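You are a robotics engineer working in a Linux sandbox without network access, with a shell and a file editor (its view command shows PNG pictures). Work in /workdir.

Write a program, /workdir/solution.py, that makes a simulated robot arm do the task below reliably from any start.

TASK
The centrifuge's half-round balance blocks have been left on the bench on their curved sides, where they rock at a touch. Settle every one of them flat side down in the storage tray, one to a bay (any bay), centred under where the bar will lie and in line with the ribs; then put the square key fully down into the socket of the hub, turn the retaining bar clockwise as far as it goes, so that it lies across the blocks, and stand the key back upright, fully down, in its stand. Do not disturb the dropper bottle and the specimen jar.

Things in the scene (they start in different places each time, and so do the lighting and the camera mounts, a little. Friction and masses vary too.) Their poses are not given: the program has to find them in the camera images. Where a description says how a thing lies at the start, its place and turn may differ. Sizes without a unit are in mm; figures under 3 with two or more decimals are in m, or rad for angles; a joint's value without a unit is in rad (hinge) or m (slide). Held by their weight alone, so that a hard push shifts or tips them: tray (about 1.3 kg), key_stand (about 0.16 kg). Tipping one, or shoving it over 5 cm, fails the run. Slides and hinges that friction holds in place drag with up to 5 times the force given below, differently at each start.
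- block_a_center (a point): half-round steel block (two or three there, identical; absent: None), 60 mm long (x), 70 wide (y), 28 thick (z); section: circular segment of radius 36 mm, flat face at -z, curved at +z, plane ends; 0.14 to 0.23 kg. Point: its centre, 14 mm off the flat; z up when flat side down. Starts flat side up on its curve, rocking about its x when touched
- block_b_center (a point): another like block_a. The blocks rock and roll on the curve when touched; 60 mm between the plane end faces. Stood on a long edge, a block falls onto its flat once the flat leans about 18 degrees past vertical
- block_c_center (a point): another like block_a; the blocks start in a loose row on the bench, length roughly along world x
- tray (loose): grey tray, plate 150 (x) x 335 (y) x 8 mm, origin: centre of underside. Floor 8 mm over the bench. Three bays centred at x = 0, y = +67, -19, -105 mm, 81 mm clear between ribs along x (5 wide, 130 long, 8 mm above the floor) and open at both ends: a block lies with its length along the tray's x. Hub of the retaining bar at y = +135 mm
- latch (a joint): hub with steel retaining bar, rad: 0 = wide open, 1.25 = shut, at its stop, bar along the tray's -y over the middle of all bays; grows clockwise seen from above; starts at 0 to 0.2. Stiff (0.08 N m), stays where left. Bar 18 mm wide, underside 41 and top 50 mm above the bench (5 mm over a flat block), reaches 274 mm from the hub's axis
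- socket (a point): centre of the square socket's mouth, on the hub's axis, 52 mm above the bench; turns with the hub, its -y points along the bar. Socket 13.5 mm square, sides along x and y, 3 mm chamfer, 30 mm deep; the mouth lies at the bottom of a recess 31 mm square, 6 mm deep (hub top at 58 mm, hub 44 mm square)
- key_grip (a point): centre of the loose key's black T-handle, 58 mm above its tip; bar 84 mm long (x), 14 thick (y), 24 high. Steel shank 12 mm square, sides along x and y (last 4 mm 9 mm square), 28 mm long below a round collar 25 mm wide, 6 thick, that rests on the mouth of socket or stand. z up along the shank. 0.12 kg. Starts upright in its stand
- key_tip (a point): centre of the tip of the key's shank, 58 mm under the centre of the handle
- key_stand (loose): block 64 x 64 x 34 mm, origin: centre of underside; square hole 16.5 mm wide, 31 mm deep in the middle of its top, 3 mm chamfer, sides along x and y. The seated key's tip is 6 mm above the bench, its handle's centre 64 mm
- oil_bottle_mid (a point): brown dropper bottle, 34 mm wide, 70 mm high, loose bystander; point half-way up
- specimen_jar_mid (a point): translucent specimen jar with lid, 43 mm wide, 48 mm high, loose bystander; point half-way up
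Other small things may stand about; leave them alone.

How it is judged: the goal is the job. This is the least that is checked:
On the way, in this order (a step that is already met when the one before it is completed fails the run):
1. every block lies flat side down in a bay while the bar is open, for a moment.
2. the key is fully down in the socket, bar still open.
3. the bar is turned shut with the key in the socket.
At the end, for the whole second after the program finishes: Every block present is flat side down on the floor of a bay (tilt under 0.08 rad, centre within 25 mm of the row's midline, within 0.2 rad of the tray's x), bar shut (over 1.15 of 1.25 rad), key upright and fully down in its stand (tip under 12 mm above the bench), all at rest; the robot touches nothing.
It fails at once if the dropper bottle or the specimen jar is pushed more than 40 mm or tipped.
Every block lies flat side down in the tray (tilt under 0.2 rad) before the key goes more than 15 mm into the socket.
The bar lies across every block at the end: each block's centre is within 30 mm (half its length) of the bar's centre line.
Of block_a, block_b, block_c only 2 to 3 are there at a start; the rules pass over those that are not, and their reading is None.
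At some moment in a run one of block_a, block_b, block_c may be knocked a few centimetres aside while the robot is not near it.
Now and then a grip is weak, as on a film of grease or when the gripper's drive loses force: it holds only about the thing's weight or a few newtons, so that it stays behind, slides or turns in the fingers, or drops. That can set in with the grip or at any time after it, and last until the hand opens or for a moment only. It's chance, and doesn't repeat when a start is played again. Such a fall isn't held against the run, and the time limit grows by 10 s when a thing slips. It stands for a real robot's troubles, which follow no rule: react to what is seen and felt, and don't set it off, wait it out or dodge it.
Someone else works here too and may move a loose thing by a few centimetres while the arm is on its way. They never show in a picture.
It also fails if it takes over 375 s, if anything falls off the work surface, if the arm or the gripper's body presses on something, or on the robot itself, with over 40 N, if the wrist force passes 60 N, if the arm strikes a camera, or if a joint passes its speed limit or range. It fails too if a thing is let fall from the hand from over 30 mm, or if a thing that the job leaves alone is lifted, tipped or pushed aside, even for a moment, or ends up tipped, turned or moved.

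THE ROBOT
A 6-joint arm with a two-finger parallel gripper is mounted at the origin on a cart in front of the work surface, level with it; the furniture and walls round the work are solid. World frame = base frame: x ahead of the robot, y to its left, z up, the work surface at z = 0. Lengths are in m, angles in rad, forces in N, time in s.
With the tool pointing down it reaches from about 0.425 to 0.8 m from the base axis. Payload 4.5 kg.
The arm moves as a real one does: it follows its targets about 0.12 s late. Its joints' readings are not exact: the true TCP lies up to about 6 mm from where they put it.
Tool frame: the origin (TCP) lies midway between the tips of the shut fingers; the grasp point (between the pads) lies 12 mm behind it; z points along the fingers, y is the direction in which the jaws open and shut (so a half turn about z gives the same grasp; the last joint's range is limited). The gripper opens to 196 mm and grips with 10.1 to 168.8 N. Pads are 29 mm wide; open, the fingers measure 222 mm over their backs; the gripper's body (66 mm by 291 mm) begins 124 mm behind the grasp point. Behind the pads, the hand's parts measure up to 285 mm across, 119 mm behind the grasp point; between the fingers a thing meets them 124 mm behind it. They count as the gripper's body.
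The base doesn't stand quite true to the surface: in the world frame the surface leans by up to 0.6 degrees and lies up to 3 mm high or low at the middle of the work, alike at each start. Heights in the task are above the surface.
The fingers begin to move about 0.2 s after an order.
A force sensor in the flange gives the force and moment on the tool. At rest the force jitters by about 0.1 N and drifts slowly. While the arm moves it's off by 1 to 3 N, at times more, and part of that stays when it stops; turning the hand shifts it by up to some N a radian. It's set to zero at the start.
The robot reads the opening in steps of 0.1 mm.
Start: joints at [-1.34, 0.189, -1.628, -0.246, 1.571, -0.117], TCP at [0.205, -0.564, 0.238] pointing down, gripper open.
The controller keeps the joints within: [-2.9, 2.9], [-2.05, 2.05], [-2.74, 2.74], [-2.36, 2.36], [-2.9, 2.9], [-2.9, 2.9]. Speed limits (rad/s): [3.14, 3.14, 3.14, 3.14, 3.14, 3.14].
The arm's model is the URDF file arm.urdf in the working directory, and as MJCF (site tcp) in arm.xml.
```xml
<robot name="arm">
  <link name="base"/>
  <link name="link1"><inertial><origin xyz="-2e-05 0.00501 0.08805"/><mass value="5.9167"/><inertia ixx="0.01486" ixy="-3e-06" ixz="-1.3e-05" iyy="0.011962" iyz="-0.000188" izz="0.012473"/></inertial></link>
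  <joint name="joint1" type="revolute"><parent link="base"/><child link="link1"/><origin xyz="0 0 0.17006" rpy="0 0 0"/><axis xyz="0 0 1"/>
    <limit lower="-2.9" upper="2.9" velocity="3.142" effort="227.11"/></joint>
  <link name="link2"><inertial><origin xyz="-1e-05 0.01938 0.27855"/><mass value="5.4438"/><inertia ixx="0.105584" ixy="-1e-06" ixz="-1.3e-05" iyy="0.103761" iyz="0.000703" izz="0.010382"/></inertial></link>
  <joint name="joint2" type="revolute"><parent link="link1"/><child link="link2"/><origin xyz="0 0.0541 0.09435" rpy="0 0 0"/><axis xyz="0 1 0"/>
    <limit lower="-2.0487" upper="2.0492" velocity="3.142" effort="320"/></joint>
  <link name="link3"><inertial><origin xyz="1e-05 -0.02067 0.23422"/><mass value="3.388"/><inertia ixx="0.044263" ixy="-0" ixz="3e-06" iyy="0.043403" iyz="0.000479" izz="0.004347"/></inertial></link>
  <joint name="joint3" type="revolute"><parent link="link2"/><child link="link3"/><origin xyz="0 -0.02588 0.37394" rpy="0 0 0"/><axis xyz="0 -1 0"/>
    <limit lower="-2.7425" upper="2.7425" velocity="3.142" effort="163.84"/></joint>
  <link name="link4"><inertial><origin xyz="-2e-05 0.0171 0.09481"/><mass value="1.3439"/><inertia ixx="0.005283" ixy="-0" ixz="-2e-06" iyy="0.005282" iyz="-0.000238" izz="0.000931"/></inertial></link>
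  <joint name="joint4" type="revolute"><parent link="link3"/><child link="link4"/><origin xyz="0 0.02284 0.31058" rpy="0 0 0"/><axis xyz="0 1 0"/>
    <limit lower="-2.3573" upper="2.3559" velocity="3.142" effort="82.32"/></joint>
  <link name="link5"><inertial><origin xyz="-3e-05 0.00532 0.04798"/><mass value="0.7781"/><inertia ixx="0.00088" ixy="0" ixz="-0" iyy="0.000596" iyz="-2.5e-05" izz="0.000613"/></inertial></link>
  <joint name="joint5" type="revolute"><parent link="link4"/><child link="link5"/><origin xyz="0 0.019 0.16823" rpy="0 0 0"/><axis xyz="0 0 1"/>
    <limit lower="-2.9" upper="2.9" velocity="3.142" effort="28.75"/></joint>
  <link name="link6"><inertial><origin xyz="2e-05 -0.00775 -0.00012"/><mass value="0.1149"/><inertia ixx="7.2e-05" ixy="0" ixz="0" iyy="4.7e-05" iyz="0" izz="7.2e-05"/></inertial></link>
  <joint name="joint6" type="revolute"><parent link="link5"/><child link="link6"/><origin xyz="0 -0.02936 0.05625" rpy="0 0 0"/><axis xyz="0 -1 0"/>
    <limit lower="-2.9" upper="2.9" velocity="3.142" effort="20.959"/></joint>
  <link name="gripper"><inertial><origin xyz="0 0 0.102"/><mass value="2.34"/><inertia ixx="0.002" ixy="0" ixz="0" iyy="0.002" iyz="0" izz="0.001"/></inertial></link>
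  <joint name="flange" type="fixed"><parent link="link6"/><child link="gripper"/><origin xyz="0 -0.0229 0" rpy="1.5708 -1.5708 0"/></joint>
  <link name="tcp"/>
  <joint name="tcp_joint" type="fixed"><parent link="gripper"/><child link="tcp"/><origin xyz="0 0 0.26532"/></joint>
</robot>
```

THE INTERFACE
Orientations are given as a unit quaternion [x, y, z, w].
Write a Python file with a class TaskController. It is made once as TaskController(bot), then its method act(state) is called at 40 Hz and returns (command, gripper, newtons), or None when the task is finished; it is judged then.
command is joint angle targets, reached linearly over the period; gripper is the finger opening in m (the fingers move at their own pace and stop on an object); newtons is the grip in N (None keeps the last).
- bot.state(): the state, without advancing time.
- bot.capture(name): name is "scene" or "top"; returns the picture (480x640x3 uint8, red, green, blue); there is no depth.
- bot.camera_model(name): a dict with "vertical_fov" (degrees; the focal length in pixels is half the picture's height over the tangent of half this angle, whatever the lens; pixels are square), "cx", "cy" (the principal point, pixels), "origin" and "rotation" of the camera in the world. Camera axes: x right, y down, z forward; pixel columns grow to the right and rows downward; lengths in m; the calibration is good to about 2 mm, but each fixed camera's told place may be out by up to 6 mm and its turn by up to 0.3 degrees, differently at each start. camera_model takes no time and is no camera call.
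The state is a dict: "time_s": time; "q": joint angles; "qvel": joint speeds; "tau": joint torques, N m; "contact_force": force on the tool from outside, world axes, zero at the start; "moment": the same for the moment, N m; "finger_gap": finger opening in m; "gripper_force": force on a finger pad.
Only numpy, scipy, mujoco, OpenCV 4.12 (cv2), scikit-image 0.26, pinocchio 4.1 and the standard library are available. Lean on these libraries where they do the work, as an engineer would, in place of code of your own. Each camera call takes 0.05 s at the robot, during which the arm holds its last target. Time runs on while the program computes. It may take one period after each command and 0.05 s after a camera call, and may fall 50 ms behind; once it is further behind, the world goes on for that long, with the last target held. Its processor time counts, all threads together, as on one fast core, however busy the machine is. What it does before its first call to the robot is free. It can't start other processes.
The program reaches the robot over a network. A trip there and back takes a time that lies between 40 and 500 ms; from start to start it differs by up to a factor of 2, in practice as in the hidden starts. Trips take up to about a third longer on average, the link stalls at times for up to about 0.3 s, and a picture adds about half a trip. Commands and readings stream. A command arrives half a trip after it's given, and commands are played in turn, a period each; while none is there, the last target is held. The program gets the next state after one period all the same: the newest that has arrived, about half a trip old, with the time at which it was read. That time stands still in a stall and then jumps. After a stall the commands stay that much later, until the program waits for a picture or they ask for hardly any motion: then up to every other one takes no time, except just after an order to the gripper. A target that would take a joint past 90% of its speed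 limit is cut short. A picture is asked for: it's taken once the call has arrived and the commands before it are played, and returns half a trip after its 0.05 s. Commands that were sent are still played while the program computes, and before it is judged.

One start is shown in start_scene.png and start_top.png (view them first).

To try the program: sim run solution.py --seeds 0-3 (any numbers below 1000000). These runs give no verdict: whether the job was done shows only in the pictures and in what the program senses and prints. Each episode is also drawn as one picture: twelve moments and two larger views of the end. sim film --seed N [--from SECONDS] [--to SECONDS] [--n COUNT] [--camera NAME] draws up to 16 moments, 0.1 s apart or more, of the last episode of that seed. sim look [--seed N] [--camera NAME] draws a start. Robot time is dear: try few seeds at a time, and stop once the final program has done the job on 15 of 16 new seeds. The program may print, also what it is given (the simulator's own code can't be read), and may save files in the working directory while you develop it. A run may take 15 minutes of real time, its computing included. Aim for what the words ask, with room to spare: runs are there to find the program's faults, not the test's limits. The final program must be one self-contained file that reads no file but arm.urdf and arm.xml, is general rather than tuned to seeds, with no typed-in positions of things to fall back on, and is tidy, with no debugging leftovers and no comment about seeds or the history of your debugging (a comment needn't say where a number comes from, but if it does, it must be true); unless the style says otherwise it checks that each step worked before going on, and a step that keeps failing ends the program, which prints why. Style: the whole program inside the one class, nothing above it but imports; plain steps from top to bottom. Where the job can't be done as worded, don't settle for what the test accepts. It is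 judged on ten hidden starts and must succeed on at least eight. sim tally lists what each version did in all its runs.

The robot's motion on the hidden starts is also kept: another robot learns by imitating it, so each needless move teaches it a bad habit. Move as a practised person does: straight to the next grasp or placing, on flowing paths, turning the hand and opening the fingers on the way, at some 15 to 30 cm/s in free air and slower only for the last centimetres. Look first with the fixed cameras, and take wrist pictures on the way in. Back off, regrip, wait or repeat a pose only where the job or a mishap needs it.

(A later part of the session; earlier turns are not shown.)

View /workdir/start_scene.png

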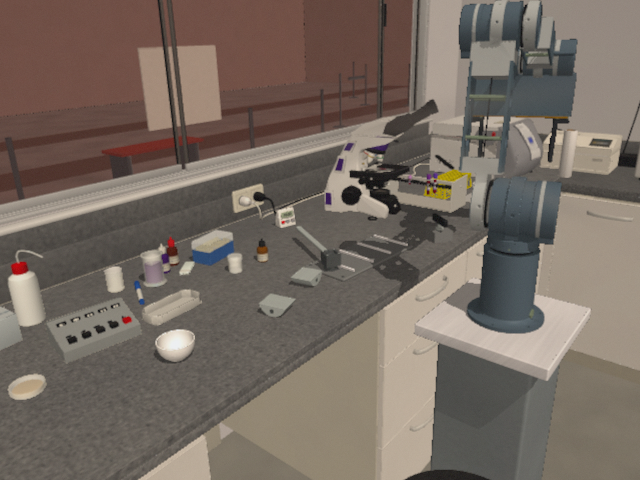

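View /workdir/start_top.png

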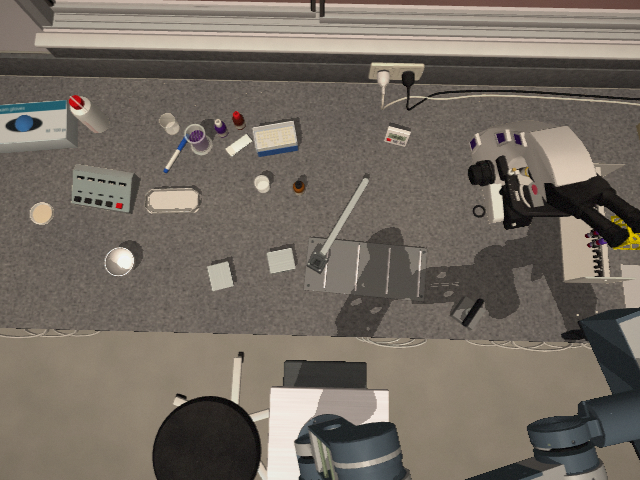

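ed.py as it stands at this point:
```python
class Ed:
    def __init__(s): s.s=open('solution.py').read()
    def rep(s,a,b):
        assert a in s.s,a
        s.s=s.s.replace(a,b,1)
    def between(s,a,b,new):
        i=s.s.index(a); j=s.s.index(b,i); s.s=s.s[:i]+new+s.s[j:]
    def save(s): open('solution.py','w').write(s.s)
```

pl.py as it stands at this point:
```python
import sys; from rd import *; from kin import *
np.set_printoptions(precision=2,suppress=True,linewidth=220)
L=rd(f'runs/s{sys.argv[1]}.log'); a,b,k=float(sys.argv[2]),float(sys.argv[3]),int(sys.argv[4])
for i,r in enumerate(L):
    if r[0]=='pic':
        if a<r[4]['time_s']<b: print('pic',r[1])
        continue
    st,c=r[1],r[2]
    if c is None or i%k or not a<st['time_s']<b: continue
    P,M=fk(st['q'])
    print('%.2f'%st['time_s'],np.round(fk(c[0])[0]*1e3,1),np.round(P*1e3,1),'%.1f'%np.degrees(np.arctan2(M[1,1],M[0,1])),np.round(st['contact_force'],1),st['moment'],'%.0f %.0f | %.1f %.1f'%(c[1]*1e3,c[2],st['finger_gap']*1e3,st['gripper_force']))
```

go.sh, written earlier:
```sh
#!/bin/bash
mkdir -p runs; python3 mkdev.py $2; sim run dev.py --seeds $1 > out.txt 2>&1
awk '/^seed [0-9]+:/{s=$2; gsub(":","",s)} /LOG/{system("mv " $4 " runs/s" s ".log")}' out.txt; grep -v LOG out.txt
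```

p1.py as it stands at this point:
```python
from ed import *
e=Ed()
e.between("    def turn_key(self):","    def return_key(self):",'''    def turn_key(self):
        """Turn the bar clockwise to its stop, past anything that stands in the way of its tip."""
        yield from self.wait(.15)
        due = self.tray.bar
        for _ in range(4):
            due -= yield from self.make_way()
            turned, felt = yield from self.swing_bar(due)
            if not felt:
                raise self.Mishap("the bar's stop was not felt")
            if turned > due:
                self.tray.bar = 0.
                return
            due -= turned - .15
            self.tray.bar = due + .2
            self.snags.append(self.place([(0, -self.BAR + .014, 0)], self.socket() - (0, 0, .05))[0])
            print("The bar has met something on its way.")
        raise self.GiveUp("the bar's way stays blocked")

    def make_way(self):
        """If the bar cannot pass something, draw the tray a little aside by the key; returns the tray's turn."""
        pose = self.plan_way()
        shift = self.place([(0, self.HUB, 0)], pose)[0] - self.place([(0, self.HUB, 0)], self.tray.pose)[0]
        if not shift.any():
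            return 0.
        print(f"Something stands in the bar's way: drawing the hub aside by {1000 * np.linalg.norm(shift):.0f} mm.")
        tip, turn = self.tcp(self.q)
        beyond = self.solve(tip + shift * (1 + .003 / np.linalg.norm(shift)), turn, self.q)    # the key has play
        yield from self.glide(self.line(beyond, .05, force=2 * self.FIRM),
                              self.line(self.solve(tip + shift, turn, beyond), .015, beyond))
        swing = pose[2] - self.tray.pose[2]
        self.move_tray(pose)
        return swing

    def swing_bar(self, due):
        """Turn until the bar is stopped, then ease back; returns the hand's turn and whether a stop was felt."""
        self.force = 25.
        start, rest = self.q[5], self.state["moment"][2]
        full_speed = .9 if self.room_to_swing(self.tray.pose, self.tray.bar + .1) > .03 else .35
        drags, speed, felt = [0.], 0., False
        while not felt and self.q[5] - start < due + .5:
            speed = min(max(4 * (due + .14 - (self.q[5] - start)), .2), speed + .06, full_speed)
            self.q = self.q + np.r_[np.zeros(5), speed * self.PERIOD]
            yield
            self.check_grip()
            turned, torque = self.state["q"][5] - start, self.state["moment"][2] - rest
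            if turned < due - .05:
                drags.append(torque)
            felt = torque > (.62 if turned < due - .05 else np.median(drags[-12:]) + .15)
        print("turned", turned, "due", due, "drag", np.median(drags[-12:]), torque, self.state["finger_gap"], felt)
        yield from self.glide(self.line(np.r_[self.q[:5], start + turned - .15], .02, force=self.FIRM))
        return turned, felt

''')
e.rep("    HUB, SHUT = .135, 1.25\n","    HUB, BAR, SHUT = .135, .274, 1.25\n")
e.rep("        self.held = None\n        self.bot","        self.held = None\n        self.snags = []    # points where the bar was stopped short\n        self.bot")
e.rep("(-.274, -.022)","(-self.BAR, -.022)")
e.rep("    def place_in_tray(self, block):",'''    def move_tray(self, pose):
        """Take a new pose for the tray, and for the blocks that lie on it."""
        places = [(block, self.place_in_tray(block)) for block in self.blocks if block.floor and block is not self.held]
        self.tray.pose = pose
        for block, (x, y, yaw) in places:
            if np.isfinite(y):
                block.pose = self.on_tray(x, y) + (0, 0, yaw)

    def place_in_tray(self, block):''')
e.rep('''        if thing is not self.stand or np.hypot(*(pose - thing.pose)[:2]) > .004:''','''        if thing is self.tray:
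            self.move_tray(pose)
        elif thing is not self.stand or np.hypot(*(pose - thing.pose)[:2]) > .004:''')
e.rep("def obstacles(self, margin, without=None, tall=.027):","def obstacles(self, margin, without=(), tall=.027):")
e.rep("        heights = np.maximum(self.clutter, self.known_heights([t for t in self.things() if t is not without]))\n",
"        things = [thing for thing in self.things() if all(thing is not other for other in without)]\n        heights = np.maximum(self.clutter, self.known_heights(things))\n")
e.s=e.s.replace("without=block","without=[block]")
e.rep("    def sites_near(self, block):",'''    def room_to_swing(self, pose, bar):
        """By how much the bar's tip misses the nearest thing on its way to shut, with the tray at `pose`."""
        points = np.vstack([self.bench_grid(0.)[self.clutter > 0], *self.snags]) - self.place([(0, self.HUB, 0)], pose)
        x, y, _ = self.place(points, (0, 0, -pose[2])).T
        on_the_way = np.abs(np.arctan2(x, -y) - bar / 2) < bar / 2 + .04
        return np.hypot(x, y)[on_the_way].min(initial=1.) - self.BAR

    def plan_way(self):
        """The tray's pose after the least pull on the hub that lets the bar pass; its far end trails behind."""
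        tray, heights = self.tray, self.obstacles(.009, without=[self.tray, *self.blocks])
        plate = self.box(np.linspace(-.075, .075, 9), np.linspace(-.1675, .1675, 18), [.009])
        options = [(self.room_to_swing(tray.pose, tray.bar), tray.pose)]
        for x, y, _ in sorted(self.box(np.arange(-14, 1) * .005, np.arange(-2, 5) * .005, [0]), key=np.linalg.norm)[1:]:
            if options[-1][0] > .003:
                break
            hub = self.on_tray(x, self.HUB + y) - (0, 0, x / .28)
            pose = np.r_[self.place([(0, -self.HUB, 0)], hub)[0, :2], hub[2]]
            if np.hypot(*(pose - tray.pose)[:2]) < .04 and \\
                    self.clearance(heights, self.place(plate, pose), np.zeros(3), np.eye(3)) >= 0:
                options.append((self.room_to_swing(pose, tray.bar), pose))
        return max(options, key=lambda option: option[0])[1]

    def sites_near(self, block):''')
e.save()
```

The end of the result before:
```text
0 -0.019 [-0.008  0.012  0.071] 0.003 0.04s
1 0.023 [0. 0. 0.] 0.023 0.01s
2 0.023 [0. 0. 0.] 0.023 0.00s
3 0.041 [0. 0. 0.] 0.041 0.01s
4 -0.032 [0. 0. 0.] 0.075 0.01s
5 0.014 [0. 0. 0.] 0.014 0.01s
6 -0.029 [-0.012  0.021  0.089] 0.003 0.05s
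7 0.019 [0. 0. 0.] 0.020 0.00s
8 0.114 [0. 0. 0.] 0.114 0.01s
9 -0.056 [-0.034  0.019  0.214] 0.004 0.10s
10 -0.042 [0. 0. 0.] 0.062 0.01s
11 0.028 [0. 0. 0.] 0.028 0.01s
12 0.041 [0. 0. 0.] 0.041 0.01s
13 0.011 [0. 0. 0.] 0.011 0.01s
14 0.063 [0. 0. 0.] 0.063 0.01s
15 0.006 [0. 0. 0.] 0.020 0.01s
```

```bash
cd /workdir && cat > p1.py <<'E'
from ed import *
e=Ed()
e.rep("""        swing = pose[2] - self.tray.pose[2]
        self.move_tray(pose)
        return swing
""","""        change = pose - self.tray.pose
        self.drawn = self.drawn + change
        self.move_tray(pose)
        return change[2]
""")
e.rep("        self.snags = []    # points where the bar was stopped short\n","        self.snags = []             # points where the bar was stopped short\n        self.drawn = np.zeros(3)    # how far the tray has been drawn aside\n")
e.rep("np.hypot(*(pose - tray.pose)[:2]) < .04 and","np.hypot(*(pose - tray.pose + self.drawn)[:2]) < .042 and")
e.save()
E
python3 p1.py; ./go.sh 5,6,9 | grep -vE "route|shading|ribs|plan|track (flat|key|stand)"
```

```text
seed 5: ran (69.57 s, 0.73 s of it while the program computed)
  peaks (forces smoothed over 0.04 s; joint_speed as a share of its limit): {'wrist_N': 20.1, 'joint_speed': 0.6}; upsets: ['block_c knocked at 58.0 s']
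  printed:
    4.8 p3    hand False [-0.75  2.  ] [-0.75  2.  ] 0.77 0.60
    4.8 p3    track tray [-1.7389 -0.2424  8.4626] 0.64 0.44
    10.1 p4    hand False [-4.5065  9.0443] [-3.5   7.75] 0.72 0.63
    14.7 p5    hand True [2.7116 2.3957] [ 3.  -0.5] 0.76 0.46
    14.7 p5    track tray [ 1.241   0.5177 -7.5223] 0.59 0.80
    19.3 p6    hand False [1.0096 3.8542] [4.75 2.  ] 0.79 0.52
    19.3 p6    track tray [ 1.  -0.5  0. ] 0.59 1.00
    24.5 p7    hand False [-0.6483  7.2852] [-0.25  6.  ] 0.71 0.69
    28.6 p8    hand True [1.6898 3.8791] [0.5  0.75] 0.75 0.42
    28.6 p8    track tray [-0.75    0.5    -2.8209] 0.60 0.75
    30.8 p8 vantage [-0.03  0.    0.  ]
    32.5 p9    hand True [1.7326 1.5318] [-0.25  0.5 ] 0.68 0.64
    32.5 p9    track tray [ 0.25   -0.25    1.8806] 0.60 0.98
    32.5 p10 scene key [ 0.5    -2.25   17.6142] 0.80 0.80 0.74
    37.1 p11    hand True [1.1696 3.3513] [ 1.25 -0.75] 0.77 0.72
    37.1 p12 scene tray [-3.5329  2.2024  0.    ] 0.46 0.46 0.90
    39.6 p12 depth -1.0 [ 0.4731 -0.0628 -2.0418] [-0.6205  0.6588  4.3028]
    41.6 p12 dropped [-0.5999  1.5132 -2.6269] [ 0.8431 -0.5004  1.742 ]
    42.7 p12 depth 2.9 [-0.1088  1.4259 -5.8914] [-1.6012  0.4047  4.3457]
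    45.1 p12 dropped [-2.7975  1.3351 -7.0343] [ 2.3675 -0.1542  0.2059]
    47.2 p12 depth 26.7 [ -2.1743   1.3425 -29.7337] [-1.0427  0.3167  6.8272]
    52.7 p12 turned 1.5026476261788326 due 1.2350000000000003 drag 0.15470058473887263 0.3175661653987003 0.013936 True
    55.0 p13    hand True [2.6091 2.0539] [0.5 0.5] 0.75 0.47
    55.0 p13    track tray [ -4.7389   1.5076 -22.9975] 0.50 0.98
    55.0 p14 scene stand [ 0.5823 -1.4465 16.5728] 0.60 0.60 0.72
    60.2 p14 depth 29.8 [  0.5775  -0.5487 -32.8463] [-0.7021  1.0394  7.0054]
    61.0 p14 vantage [-0.075  -0.0375  0.    ]
    62.0 p15    hand True [3.7833 1.8751] [1.25 1.  ] 0.75 0.51
    62.0 p15    track tray [ 0.25   -0.25   -3.0663] 0.52 1.00
    62.0 p15 final 6.938893903907228e-18 [array([ 16., -19.,   0.]), array([   2., -105.,    0.])]
    66.2 p15 vantage [0.     0.1875 0.    ]
    67.8 p16    hand True [1.6207 3.4735] [1.5 0. ] 0.74 0.26
    67.8 p16    track tray [0.     0.     4.5995] 0.53 0.71
    67.8 p16 final 6.938893903907228e-18 [array([  2., -19.,   0.]), array([   1., -105.,    0.])]
    67.8 p16 Done: the blocks are under the bar and the key is in its stand.
seed 6: ran (23.42 s, 0.79 s of it while the program computed)
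  peaks (forces smoothed over 0.04 s; joint_speed as a share of its limit): {'wrist_N': 15.76, 'joint_speed': 0.48}; upsets: ['block_a knocked at 20.5 s']
  printed:
    5.5 p3    hand False [-2.25  3.5 ] [-2.25  3.5 ] 0.76 0.29
    5.5 p3    track tray [ 0.25 -0.25  0.  ] 0.55 1.00
    5.5 p4 scene flat up [-0.5     0.      5.6343] 0.68 0.68 0.76
    11.5 p5    hand False [0.75 1.75] [0.75 1.75] 0.54 0.67
    16.6 p6    hand True [7.4658 2.5448] [6.5 1.5] 0.72 0.44
    16.6 p6    track tray [-0.75    0.75   -2.0683] 0.57 0.74
    21.1 p7    hand False [2.376  2.7101] [-0.75  1.  ] 0.69 0.34
    21.1 p8 scene flat up [15.7911 63.1044 90.4894] -0.13 0.74 1.00
    21.1 p8 stow_blocks: the flat up is no longer where it was
    21.1 p8 stow_blocks: a pose is out of reach
    21.1 p8 stow_blocks: a pose is out of reach
    21.1 p8 stow_blocks: a pose is out of reach
    21.1 p8 stow_blocks: a pose is out of reach
    21.1 p8 stow_blocks: a pose is out of reach
    21.1 p8 stow_blocks: a pose is out of reach
    21.1 p8 stow_blocks: a pose is out of reach
    21.1 p8 Stopped: stow_blocks failed 8 times
seed 9: ran (102.89 s, 1.38 s of it while the program computed)
  peaks (forces smoothed over 0.04 s; joint_speed as a share of its limit): {'wrist_N': 19.71, 'joint_speed': 0.6}; upsets: ['tray was moved 22 mm at 12.5 s', 'block_c knocked at 43.0 s']
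  printed:
    4.3 p3    hand False [5.25 5.  ] [5.25 5.  ] 0.71 0.10
    4.3 p3    track tray [0. 0. 0.] 0.54 1.00
    4.3 p4 scene flat up [ 0.25  -1.5   73.004] 0.56 0.56 0.86
    9.5 p5    hand False [7.5  5.75] [7.5  5.75] 0.63 0.63
    13.5 p6    hand True [11.8662  4.666 ] [5.   2.75] 0.77 0.48
    13.5 p6    track tray [-19.6444 -10.6852   3.0182] 0.56 0.70
    14.2 p7    hand True [13.9397  3.912 ] [ 2.75 -0.5 ] 0.73 0.49
    14.2 p7    track tray [0. 0. 0.] 0.56 0.77
    18.9 p8    hand False [9.819 1.745] [ 2. -2.] 0.79 0.57
    18.9 p8    track tray [ 1.   -0.25  0.  ] 0.55 0.84
    24.0 p9    hand False [7.2472 5.8925] [0.75 1.5 ] 0.67 0.64
    28.4 p10    hand True [11.188   5.5488] [-0.5  1. ] 0.74 0.49
    28.4 p10    track tray [-0.75    0.      4.0243] 0.58 0.61
    33.3 p11    hand False [6.9979 8.4195] [1.25 1.25] 0.83 0.58
    33.3 p11    track tray [ 0.5    -0.25   -2.0121] 0.49 1.00
    38.8 p12    hand False [8.7226 5.0283] [-1.25 -1.75] 0.65 0.64
    41.9 p12 stow_blocks: the flat down slipped out of the fingers
    45.6 p13 key found [ 0.4335 -0.1457  2.7162] 0.8179386102907639 0.0
    50.9 p14    hand True [11.4354  5.012 ] [-0.25  0.25] 0.74 0.50
    50.9 p14    track tray [-0.5     0.25    1.0061] 0.57 0.66
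    53.1 p15    hand True [12.1931  3.6427] [ 0.75 -1.25] 0.74 0.48
    53.1 p15    track tray [0.25 0.   0.  ] 0.57 0.60
    56.0 p16    hand True [12.2922  4.9894] [0.   0.75] 0.76 0.50
    56.0 p16    track tray [ 0.25 -0.25  0.  ] 0.53 0.78
    58.0 p17    hand True [11.5243  3.1331] [-0.75 -1.25] 0.73 0.49
    58.0 p17    track tray [0. 0. 0.] 0.53 0.78
    63.1 p18    hand True [9.8423 8.471 ] [2.5 2. ] 0.78 0.27
    63.1 p18    track tray [ 0.25 -0.25  0.  ] 0.53 1.00
    66.8 p19    hand True [11.3731  6.2458] [0.5  1.25] 0.73 0.49
    66.8 p19    track tray [-0.25    0.25   -1.5167] 0.55 0.48
    69.7 p20    hand True [11.4178  6.6028] [0.   1.75] 0.74 0.49
    69.7 p20    track tray [ 0.     -0.25    2.0121] 0.59 0.74
    71.9 p21    hand True [11.7886  5.9463] [0.25 1.  ] 0.73 0.48
    71.9 p21    track tray [0.     0.     2.0121] 0.59 0.60
    73.8 p21 vantage [0. 0. 0.]
    75.6 p22    hand True [9.3955 3.2564] [-0.25 -0.25] 0.75 0.70
    75.6 p22    track tray [ 0.      0.     -3.0182] 0.58 0.98
    75.6 p23 scene key [ 1.     -1.      5.8714] 0.83 0.83 0.83
    79.1 p24    hand True [9.9084 4.9672] [-0.25 -1.  ] 0.77 0.72
    79.1 p25 scene tray [-1.5206  1.3513 -2.0153] 0.38 0.38 0.89
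    81.8 p25 depth 3.2 [ 0.4082 -0.0519 -6.2488] [-1.2575  0.1456  4.8256]
    83.5 p25 dropped [-0.7139  1.68   -6.7716] [ 0.0995 -0.4967  3.4578]
    85.6 p25 depth 27.1 [ -0.3223   1.6226 -30.0831] [-4.4761  0.4129  7.8002]
    86.0 p25 Something stands in the bar's way: drawing the hub aside by 11 mm.
    88.1 p25 turned 0.34272294697781613 due 1.0692857142857144 drag 0.454299061771723 0.6376653920669965 0.013936 True
    88.4 p25 The bar has met something on its way.
    88.4 p25 Something stands in the bar's way: drawing the hub aside by 18 mm.
    93.0 p25 turned 1.042735367827209 due 0.8229913387364697 drag 0.012721402318412789 0.18459476642516112 0.013936 True
    95.0 p26    hand True [11.3668  5.1278] [1.75 1.75] 0.76 0.31
    95.0 p26    track tray [-1.6127  1.1868  3.0663] 0.49 0.78
    95.0 p27 scene stand [ 2.1122 -3.268  11.0485] 0.50 0.51 0.71
    99.5 p27 depth 29.0 [  0.614   -0.3277 -31.9592] [-0.9951  0.2765  7.1563]
    100.2 p27 vantage [-0.075 -0.075  0.   ]
    101.3 p28    hand True [10.5449  4.1972] [0.5 1.5] 0.76 0.40
    101.3 p28    track tray [0.5    0.     4.5995] 0.50 1.00
    101.3 p28 final 6.938893903907228e-18 [array([ 3., 66.,  0.]), array([   2., -105.,    0.]), array([  1., -19.,   0.])]
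    101.3 p28 Done: the blocks are under the bar and the key is in its stand.
seed 5 drawn, picture: /workdir/pics/film_54_5.png
seed 6 drawn, picture: /workdir/pics/film_54_6.png
seed 9 drawn, picture: /workdir/pics/film_54_9.png
3 run
```

```bash
cd /workdir && sed -n '/^seed 9: ran/,$p' out.txt | awk '$1>38 && $1<74' | grep -vE "route|track (key|stand|tray)|hand"; python3 pl.py 9 38.5 43 3; python3 pl.py 9 85.5 93.4 5
```

```bash
cd /workdir && sim film --seed 9 --from 39 --to 74 --n 16 --camera top
```

```text
    38.8 p12    shading 0.097
    38.8 p12    track flat down [ -1.2761   1.0691 -27.9576] 0.59 0.92
    41.9 p12 stow_blocks: the flat down slipped out of the fingers
    45.6 p13 key found [ 0.4335 -0.1457  2.7162] 0.8179386102907639 0.0
    45.6 p13    ribs [-0.3094  0.55  ] 0.091
    45.6 p13    shading 0.092
    45.6 p13    track flat down [-2.633  -1.8268 -5.5181] 0.50 1.00
    45.6 p13    ribs [ 0.4135 -0.3094] 0.083
    45.6 p13    shading 0.094
    45.6 p13    track flat down [  2.1781 -19.3592 -11.0363] 0.50 1.00
    45.6 p13    ribs [0.3752] 0.003
    45.6 p13    track flat down [-50.6579  -5.8968   0.    ] 0.00 1.00
    45.6 p13    shading 0.002
    45.6 p13    track flat up [0. 0. 0.] 0.59 1.00
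    45.6 p13    shading 0.095
    45.6 p13    track flat up [0. 0. 0.] 0.00 1.00
    45.6 p13    shading 0.004
    45.6 p13    track flat down [0. 0. 0.] 0.00 1.00
    45.6 p13    ribs [-0.3094  0.55  ] 0.091
    45.6 p13    shading 0.091
    45.6 p13    track flat down [-3.3657  5.7183  5.5181] 0.50 1.00
    45.6 p13    shading 0.096
    45.6 p13    track flat down [0. 0. 0.] 0.55 1.00
    45.6 p13    ribs [ 0.4135 -0.3094] 0.083
    45.6 p13    shading 0.088
    45.6 p13    track flat down [-2.4927  0.0411 27.5907] 0.49 1.00
    50.9 p14    shading 0.090
    50.9 p14    track flat down [ 0.25 -0.75  0.  ] 0.55 1.00
    53.1 p15    shading 0.088
    53.1 p15    track flat down [0. 0. 0.] 0.55 1.00
    56.0 p16    shading 0.088
    56.0 p16    track flat down [0. 0. 0.] 0.55 1.00
    58.0 p17    shading 0.088
    58.0 p17    track flat down [0. 0. 0.] 0.55 1.00
    63.1 p18    shading 0.239
    63.1 p18    ribs [0.4933 0.5568] 0.092
    63.1 p18    track flat down [-0.9932 -0.1166  0.    ] 1.00 1.00
    63.1 p18    ribs [0.0377 0.5108] 0.099
    63.1 p18    shading 0.088
    63.1 p18    track flat down [-3.7289 15.2978 11.0363] 0.49 1.00
    73.8 p21 vantage [0. 0. 0.]
38.57 [591.6 208.4  21.4] [592.3 208.5  22. ] -160.1 [0.6 0.1 2. ] [-1.38 -0.46 -0.22] 100 10 | 59.9 10.1
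38.64 [591.6 208.4  21.4] [591.6 208.2  21.4] -159.9 [-0.6  0.5 -2.4] [-2.4  -0.84  0.02] 100 10 | 68.9 0.0
38.72 [591.6 208.4  21.4] [591.5 208.2  21.3] -159.9 [-0.1  0.4 -2.2] [-2.36 -0.84 -0.02] 100 10 | 84.0 0.0
pic top
39.18 [591.6 208.4  21.4] [591.5 208.2  21.3] -160.0 [-0.1  0.3 -2.3] [-2.36 -0.84 -0.  ] 100 10 | 100.0 0.0
39.25 [591.6 208.3  21.4] [591.5 208.3  21.3] -160.0 [-0.   0.3 -2. ] [-2.36 -0.85 -0.01] 100 10 | 100.0 0.0
39.33 [591.7 208.1  21.4] [591.5 208.3  21.3] -160.0 [-0.1  0.6 -2.1] [-2.35 -0.84 -0.02] 100 10 | 100.0 0.0
39.40 [591.8 207.9  21.5] [591.4 208.4  21.2] -160.0 [ 0.2  0.5 -1.3] [-2.31 -0.84 -0.03] 100 10 | 100.0 0.0
39.48 [591.8 207.5  21.7] [591.1 208.4  20.7] -160.0 [-0.4  0.4 -2.6] [-2.45 -0.87 -0.  ] 100 10 | 100.0 0.0
39.56 [591.8 207.   22. ] [591.1 208.   20.3] -160.1 [-0.3  0.7 -3.8] [-2.46 -0.87  0.01] 100 10 | 100.0 0.0
39.63 [591.8 206.5  22.1] [591.1 207.6  20.1] -160.0 [-0.3 -0.7 -3.3] [-2.43 -0.88 -0.  ] 100 10 | 100.0 0.0
39.71 [591.7 206.   21.9] [591.2 207.3  20.2] -160.0 [-0.2  0.5 -3.9] [-2.36 -0.85 -0.03] 100 10 | 100.0 0.0
39.79 [591.6 205.4  21.2] [591.4 206.9  20.5] -159.9 [ 0.  -1.  -3.2] [-2.24 -0.81 -0.01] 100 10 | 100.0 0.0
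39.86 [591.5 204.7  20.1] [591.4 206.5  20.7] -160.0 [-0.  -0.3 -2.5] [-2.15 -0.78 -0.02] 100 10 | 100.0 0.0
39.93 [591.5 203.7  18.4] [591.3 206.1  20.7] -160.0 [ 0.2 -0.1 -2.5] [-2.03 -0.74 -0.01] 100 10 | 100.0 0.0
40.00 [591.9 202.6  16.5] [591.1 205.6  20.3] -160.0 [ 0.6 -0.3 -2.2] [-1.93 -0.7  -0.01] 100 10 | 100.0 0.0
40.06 [592.5 201.3  14.5] [590.9 205.2  19.7] -160.0 [ 0.6  0.2 -1.9] [-1.81 -0.68 -0.01] 100 10 | 100.0 0.0
40.16 [593.2 200.2  12.6] [590.6 204.2  17.8] -160.1 [-0.3 -1.1 -0.3] [-1.53 -0.58 -0.  ] 100 10 | 100.0 0.0
40.22 [594.1 199.4  11.6] [590.6 203.5  16.4] -160.2 [-0.3 -1.5 -0.8] [-1.3  -0.5  -0.02] 100 10 | 100.0 0.0
40.30 [594.7 199.   11.2] [591.  202.4  14.4] -160.5 [ 0.  -0.4  1. ] [-0.94 -0.38 -0.02] 100 10 | 100.0 0.0
40.33 [594.9 198.9  11. ] [591.2 202.   13.7] -160.6 [-0.5 -1.2  0.1] [-0.85 -0.35 -0.01] 100 10 | 100.0 0.0
40.46 [594.9 198.9  11. ] [592.3 200.3  10.8] -161.1 [-1.1  0.8  0.6] [-0.28 -0.12 -0.02] 100 10 | 100.0 0.0
40.53 [594.9 198.9  11. ] [593.  200.   10.7] -161.3 [-0.6  2.1 -1.1] [-0.08  0.   -0.  ] 48 30 | 100.0 0.0
40.61 [594.9 198.9  11. ] [594.  199.8  11.2] -161.4 [-0.5  0.8 -0.2] [0.06 0.   0.  ] 48 30 | 100.0 0.0
40.68 [594.9 198.9  11. ] [594.4 199.6  11.4] -161.5 [-0.7  0.6 -0.4] [0.07 0.03 0.01] 48 30 | 100.0 0.0
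40.75 [594.9 198.9  11. ] [594.6 199.3  11.3] -161.6 [-0.2  0.  -0.5] [0.   0.02 0.  ] 48 30 | 100.0 0.0
40.83 [594.9 198.9  11. ] [594.9 198.8  11.3] -161.6 [-0.6 -0.1 -0.6] [-0.02  0.01 -0.01] 48 30 | 100.0 0.0
40.91 [594.9 198.9  11. ] [595.  198.6  11.2] -161.6 [-0.5 -0.2 -0.8] [-0.02 -0.   -0.01] 48 30 | 95.1 0.0
40.98 [594.9 198.9  11. ] [595.  198.6  11.1] -161.6 [-0.7 -0.4 -0.4] [-0.03 -0.01  0.01] 48 30 | 81.2 0.0
41.05 [594.9 198.9  11. ] [595.  198.6  11.1] -161.6 [-0.4 -0.7 -0.3] [-0.02  0.01 -0.01] 48 30 | 66.9 0.0
41.13 [594.9 198.9  11. ] [595.  198.7  11.1] -161.6 [ 0.  -0.7 -0.4] [-0.07 -0.04 -0.  ] 48 30 | 60.2 29.7
41.19 [594.9 198.9  11.6] [595.  198.7  11.1] -161.6 [ 0.1 -0.6 -0.3] [-0.11 -0.05 -0.02] 48 30 | 60.2 29.7
41.28 [595.  198.8  14.1] [595.  198.7  11.1] -161.6 [-0.6 -1.1  0.5] [-0.12  0.04 -0.  ] 48 30 | 59.9 12.8
41.33 [595.2 198.2  20.3] [595.  198.8  11.1] -161.6 [ 0.2 -0.7 -0.3] [-0.12 -0.06 -0.01] 48 30 | 60.0 6.6
41.43 [595.8 195.8  31.2] [594.9 198.8  11. ] -161.6 [-0.1 -0.8 -0.1] [-0.15 -0.06 -0.01] 48 30 | 60.0 6.1
41.51 [596.9 190.2  45.6] [594.6 198.8  11.1] -161.6 [ 0.8 -0.2 -1.7] [ 0.02 -0.14 -0.01] 48 30 | 60.0 6.1
41.58 [598.4 180.7  60.9] [593.7 198.6  12.6] -161.6 [ 0.4 -0.6 -2.6] [ 0.02 -0.07 -0.  ] 48 30 | 60.0 6.1
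41.64 [600.4 167.5  74.9] [593.6 198.3  17.5] -161.6 [-0.5  0.9 -3.4] [0.05 0.1  0.  ] 48 30 | 59.9 6.1
41.73 [602.7 152.3  85.9] [594.5 196.   28.7] -161.7 [-0.8  0.2 -2.9] [0.13 0.01 0.  ] 48 30 | 54.9 0.0
41.81 [604.3 141.5  91.9] [596.1 190.2  43.9] -161.9 [ 0.5  2.  -1.5] [ 0.17  0.03 -0.  ] 48 30 | 49.2 0.0
41.88 [605.  137.1  94.1] [598.  181.2  58.8] -162.2 [-0.6  1.1  0.1] [ 0.15  0.02 -0.  ] 48 30 | 48.2 0.0
41.94 [605.  137.1  94.3] [599.8 171.7  69.7] -162.6 [-1.1  0.5  0. ] [0.08 0.02 0.01] 48 30 | 48.1 0.0
42.03 [605.  137.1  96. ] [602.7 155.3  83.6] -163.2 [-0.2 -1.1  0.9] [-0.2  -0.02 -0.  ] 48 30 | 48.0 0.0
42.11 [605.2 137.1 100.8] [604.3 144.8  90.2] -163.5 [ 0.1 -1.7  0.6] [-0.29 -0.06 -0.  ] 48 30 | 48.0 0.0
42.17 [605.3 137.1 109.9] [604.8 139.9  92.8] -163.7 [-1.4 -1.8  0.8] [-0.2  -0.05 -0.  ] 48 30 | 48.0 0.0
42.26 [605.5 137.1 122.7] [604.5 137.9  94.1] -163.8 [ 0.2 -0.4 -1. ] [-0.08 -0.01 -0.  ] 48 30 | 48.0 0.0
42.33 [605.3 137.4 137.4] [604.3 137.4  96.8] -163.8 [-0.7 -0.5 -2.7] [-0.04  0.02 -0.02] 48 30 | 48.0 0.0
42.39 [603.6 138.8 151.9] [604.4 137.3 101.3] -163.8 [ 0.3 -0.4 -2.2] [-0.02  0.03  0.01] 48 30 | 48.0 0.0
42.48 [598.6 143.  164.4] [604.8 137.3 112.3] -163.8 [ 0.3 -1.7 -3. ] [-0.04  0.    0.  ] 48 30 | 48.0 0.0
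42.56 [589.6 150.9 173.7] [605.  137.3 124.9] -163.8 [ 0.1  1.4 -1.8] [-0.01 -0.01  0.01] 48 30 | 48.0 0.0
42.63 [577.  161.8 179.9] [604.8 137.5 139.2] -163.7 [0.6 0.3 1.2] [-0.12 -0.1  -0.01] 48 30 | 48.0 0.0
42.70 [562.3 174.4 184. ] [602.9 139.2 151.7] -163.5 [ 1.5 -2.   0. ] [-0.17 -0.14  0.  ] 48 30 | 48.0 0.0
42.78 [547.2 187.4 187.2] [596.8 144.5 165.1] -162.7 [ 1.9 -1.9 -0. ] [-0.18 -0.16 -0.01] 48 30 | 48.0 0.0
42.86 [531.9 200.5 190.1] [588.  152.8 174.6] -161.4 [ 4.4 -0.5  1.6] [-0.15 -0.16 -0.01] 48 30 | 48.0 0.0
42.92 [516.7 213.5 192.8] [577.1 162.5 180.4] -160.0 [ 1.1 -1.3 -0.2] [-0.09 -0.08 -0.01] 48 30 | 48.0 0.0
85.51 [636.9 -56.1  74.7] [636.9 -56.1  77.5] -110.0 [-0.5  3.  -1.5] [-0.02  0.03 -0.01] 2 10 | 13.9 10.1
85.62 [636.9 -56.1  73.9] [637.2 -56.2  76.9] -110.0 [-6.1  3.1  8. ] [ 0.18  1.62 -0.03] 2 10 | 13.9 10.1
85.76 [636.8 -56.1  76.9] [638.  -56.4  76.8] -110.0 [-7.4  2.3 13.2] [ 0.03  1.89 -0.04] 2 10 | 13.9 10.1
85.88 [636.8 -56.1  76.9] [638.6 -56.5  76.6] -110.0 [-7.   2.5 14.6] [-0.05  1.85 -0.03] 2 10 | 13.9 10.1
86.01 [636.5 -56.   76.9] [638.2 -56.5  76.7] -110.0 [0.4 2.3 6.1] [-0.13 -0.42 -0.01] 2 60 | 13.9 10.1
86.13 [632.7 -54.6  76.9] [637.7 -56.4  76.8] -110.0 [1.  2.  4.4] [-0.2  -0.54 -0.02] 2 60 | 13.7 60.0
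86.24 [626.9 -52.5  76.9] [637.4 -56.3  76.8] -110.0 [3.5 1.4 0.5] [-0.39 -1.13 -0.03] 2 60 | 13.7 60.0
86.38 [624.5 -51.7  76.9] [633.9 -55.6  76.8] -110.0 [3.6 0.8 1.3] [-0.66 -1.17  0.  ] 2 60 | 13.7 60.0
86.52 [625.9 -52.2  76.9] [628.3 -53.9  76.8] -110.0 [ 2.4 -0.9  1. ] [-0.96 -1.06  0.01] 2 60 | 13.7 60.0
86.63 [626.3 -52.3  76.9] [625.1 -52.7  76.8] -110.0 [ 2.1 -0.8  0.5] [-1.04 -0.82  0.01] 2 60 | 13.7 60.0
86.73 [626.3 -52.3  76.9] [624.9 -52.6  76.8] -110.0 [ 1.7 -1.1 -0.3] [-1.2  -0.74  0.03] 2 25 | 13.7 60.0
86.88 [626.3 -52.3  76.9] [625.3 -52.6  76.9] -110.0 [-2.1 -0.6  0.3] [-1.11  0.58  0.01] 2 25 | 13.9 25.0
86.96 [626.3 -52.3  76.9] [625.6 -52.6  76.9] -110.3 [-1.9 -0.3 -0.2] [-1.05  0.52  0.  ] 2 25 | 13.9 25.0
87.14 [626.3 -52.3  76.9] [626.  -52.6  76.9] -112.7 [-2.4 -0.2  0.4] [-0.91  0.6   0.01] 2 25 | 13.9 25.0
87.26 [626.3 -52.3  76.9] [626.1 -52.5  76.9] -113.4 [-2.  -0.2  0.1] [-0.96  0.55  0.03] 2 25 | 13.9 25.0
87.39 [626.3 -52.3  76.9] [626.2 -52.5  76.9] -115.5 [-1.7 -1.1  0.1] [-1.1   0.32  0.04] 2 25 | 13.9 25.0
87.51 [626.3 -52.3  76.9] [626.3 -52.5  76.9] -117.7 [-0.8 -1.  -0.7] [-1.11  0.08  0.09] 2 25 | 13.9 25.0
87.62 [626.3 -52.3  76.9] [626.3 -52.5  76.9] -120.0 [-1.2 -1.3 -1.3] [-1.14  0.08  0.09] 2 25 | 13.9 25.0
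87.76 [626.3 -52.3  76.9] [626.3 -52.5  76.9] -122.7 [-0.4 -1.7 -1.5] [-1.02  0.02  0.2 ] 2 25 | 13.9 25.0
87.88 [626.3 -52.3  76.9] [626.3 -52.3  76.9] -125.2 [-0.  -0.5 -2.5] [-0.97 -0.24  0.36] 2 25 | 13.9 25.0
88.00 [626.3 -52.3  76.9] [626.3 -52.   76.9] -127.5 [-0.4 -0.7 -1.6] [-0.77 -0.27  0.52] 2 25 | 13.9 25.1
88.13 [626.3 -52.3  76.9] [626.4 -51.7  76.9] -130.1 [-0.1 -0.5 -1.7] [-0.59 -0.36  0.68] 2 30 | 13.9 25.2
88.26 [626.3 -52.3  76.9] [626.4 -51.5  76.9] -132.6 [ 0.7  0.5 -2.6] [-0.49 -0.45  0.75] 2 30 | 13.9 25.3
88.38 [626.3 -52.3  76.9] [626.4 -51.4  76.9] -134.9 [-0.4 -0.2 -0. ] [-0.34 -0.16  0.77] 2 60 | 14.1 25.4
88.51 [624.9 -51.7  76.9] [626.4 -51.4  76.9] -135.9 [ 0.6 -0.6 -1.4] [-0.7  -0.31  0.54] 2 60 | 13.9 30.1
88.63 [620.1 -49.4  76.9] [626.5 -51.5  76.9] -128.0 [-0.6 -1.3 -1.3] [-1.   -0.33  0.25] 2 60 | 13.8 30.0
88.75 [614.4 -46.8  76.9] [626.5 -51.6  77. ] -122.6 [ 1.1 -0.4 -1.5] [-0.9  -0.41  0.1 ] 2 60 | 13.7 60.0
88.89 [609.4 -44.4  76.9] [625.9 -51.4  77. ] -121.3 [ 4.4 -1.  -0.4] [-0.91 -1.3   0.05] 2 60 | 13.7 60.0
89.01 [608.6 -44.1  76.9] [622.  -50.1  77. ] -121.2 [ 3.7 -1.4  0.3] [-1.08 -1.21  0.07] 2 60 | 13.7 60.0
89.13 [609.8 -44.6  76.9] [616.2 -47.6  76.9] -121.0 [ 3.6 -2.5  0.7] [-1.11 -1.12  0.08] 2 60 | 13.7 60.0
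89.26 [610.  -44.7  76.9] [610.9 -45.1  76.9] -121.0 [ 2.  -1.5  0.1] [-1.03 -0.98  0.07] 2 60 | 13.7 60.0
89.38 [610.  -44.7  76.9] [609.  -44.2  76.9] -121.0 [ 2.4 -1.1  0.2] [-1.03 -1.    0.07] 2 25 | 13.7 60.0
89.51 [610.  -44.7  76.9] [609.  -44.2  77. ] -121.0 [ 1.1 -0.5 -2. ] [-0.76 -0.35  0.07] 2 25 | 13.9 24.7
89.62 [610.  -44.7  76.9] [609.2 -44.2  76.9] -121.2 [-2.5  0.3  1.5] [-0.52  0.78  0.08] 2 25 | 13.9 25.0
89.77 [610.  -44.7  76.9] [609.6 -44.2  76.9] -123.0 [-2.9  1.9  1.8] [0.01 0.82 0.11] 2 25 | 13.9 25.0
89.88 [610.  -44.7  76.9] [609.7 -44.2  76.9] -125.2 [-3.2  1.7  2.4] [0.08 0.85 0.1 ] 2 25 | 13.9 25.0
90.01 [610.  -44.7  76.9] [609.7 -44.2  76.9] -127.7 [-3.6  2.4  1.2] [0.01 0.83 0.09] 2 25 | 13.9 25.0
90.07 [610.  -44.7  76.9] [609.7 -44.2  76.9] -128.9 [-3.   1.7  1.3] [-0.    0.83  0.1 ] 2 25 | 13.9 25.0
90.26 [610.  -44.7  76.9] [609.7 -44.2  76.9] -132.7 [-3.1  1.1  2.2] [-0.11  0.81  0.09] 2 25 | 13.9 25.0
90.38 [610.  -44.7  76.9] [609.7 -44.3  76.9] -135.2 [-2.9  1.2  2.2] [-0.15  0.81  0.11] 2 25 | 13.9 25.0
90.48 [610.  -44.7  76.9] [609.7 -44.3  76.9] -137.2 [-2.2  1.   2.1] [-0.18  0.8   0.11] 2 25 | 13.9 25.0
90.64 [610.  -44.7  76.9] [609.7 -44.3  76.9] -140.4 [-2.4  0.2  1.8] [-0.24  0.78  0.11] 2 25 | 13.9 25.0
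90.75 [610.  -44.7  76.9] [609.7 -44.3  76.9] -142.6 [-2.4 -0.4  1.4] [-0.27  0.77  0.1 ] 2 25 | 13.9 25.0
90.88 [610.  -44.7  76.9] [609.7 -44.3  76.9] -145.1 [-3.4 -0.2  1.1] [-0.32  0.76  0.12] 2 25 | 13.9 25.0
90.99 [610.  -44.7  76.9] [609.7 -44.3  76.9] -147.4 [-3. -0.  1.] [-0.35  0.77  0.09] 2 25 | 13.9 25.0
91.12 [610.  -44.7  76.9] [609.7 -44.3  76.9] -150.1 [-2.7 -1.3  1.9] [-0.38  0.76  0.11] 2 25 | 13.9 25.0
91.24 [610.  -44.7  76.9] [609.7 -44.3  76.9] -152.5 [-2.4 -0.9  2.1] [-0.43  0.82  0.1 ] 2 25 | 13.9 25.0
91.38 [610.  -44.7  76.9] [609.7 -44.3  76.9] -155.3 [-3.  -1.5  2. ] [-0.46  0.88  0.1 ] 2 25 | 13.9 25.0
91.49 [610.  -44.7  76.9] [609.7 -44.3  76.9] -157.5 [-2.6 -0.9  1.6] [-0.47  0.68  0.1 ] 2 25 | 13.9 25.0
91.63 [610.  -44.7  76.9] [609.7 -44.3  76.9] -160.3 [-2.7 -1.2  1.2] [-0.51  0.78  0.11] 2 25 | 13.9 25.0
91.76 [610.  -44.7  76.9] [609.7 -44.3  76.9] -162.8 [-2.4 -1.4  1.2] [-0.53  0.85  0.1 ] 2 25 | 13.9 25.0
91.88 [610.  -44.7  76.9] [609.7 -44.3  76.9] -165.3 [-1.8 -2.3  1.3] [-0.52  0.65  0.1 ] 2 25 | 13.9 25.0
92.00 [610.  -44.7  76.9] [609.7 -44.3  76.9] -167.7 [-2.4 -2.1  1. ] [-0.55  0.73  0.11] 2 25 | 13.9 25.0
92.13 [610.  -44.7  76.9] [609.7 -44.3  76.9] -170.3 [-3.4 -1.6  0.9] [-0.56  0.81  0.1 ] 2 25 | 13.9 25.0
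92.26 [610.  -44.7  76.9] [609.7 -44.3  76.9] -172.5 [-3.  -2.4  1.1] [-0.55  0.87  0.09] 2 25 | 13.9 25.0
92.39 [610.  -44.7  76.9] [609.8 -44.3  76.9] -174.3 [-3.3 -1.6  1.4] [-0.29  0.85  0.1 ] 2 25 | 13.9 25.0
92.52 [610.  -44.7  76.9] [609.9 -44.3  76.9] -175.7 [-3.5 -0.4  2.4] [-0.17  0.89  0.1 ] 2 25 | 13.9 25.0
92.62 [610.  -44.7  76.9] [609.9 -44.3  76.9] -177.0 [-3.8 -1.   2.5] [-0.11  0.92  0.1 ] 2 25 | 13.9 25.0
92.74 [610.  -44.7  76.9] [609.9 -44.3  76.9] -178.3 [-3.1 -0.7  2.2] [0.14 0.97 0.08] 2 25 | 13.9 25.0
92.88 [610.  -44.7  76.9] [609.9 -44.3  76.8] -179.9 [-3.3  0.1  1.1] [0.35 0.76 0.21] 2 25 | 13.9 25.0
93.01 [610.  -44.7  76.9] [610.  -44.3  76.8] 178.6 [-1.9  0.5  0.4] [0.42 0.37 0.31] 2 30 | 13.9 25.0
93.13 [610.  -44.7  76.9] [610.  -44.3  76.8] 177.2 [-1.   0.7 -0.5] [0.52 0.07 0.41] 2 30 | 13.9 25.0
93.26 [610.  -44.7  77.2] [610.  -44.4  76.8] 176.0 [-0.4  0.9 -0.2] [ 0.52 -0.09  0.44] 2 30 | 13.9 30.0
93.38 [610.  -44.7  80.8] [610.  -44.5  76.8] -179.2 [-1.  -0.3  0.5] [0.49 0.25 0.07] 2 30 | 13.8 30.0
```

```text
picture: /workdir/pics/part_3_9.png
```

View /workdir/pics/part_3_9.png

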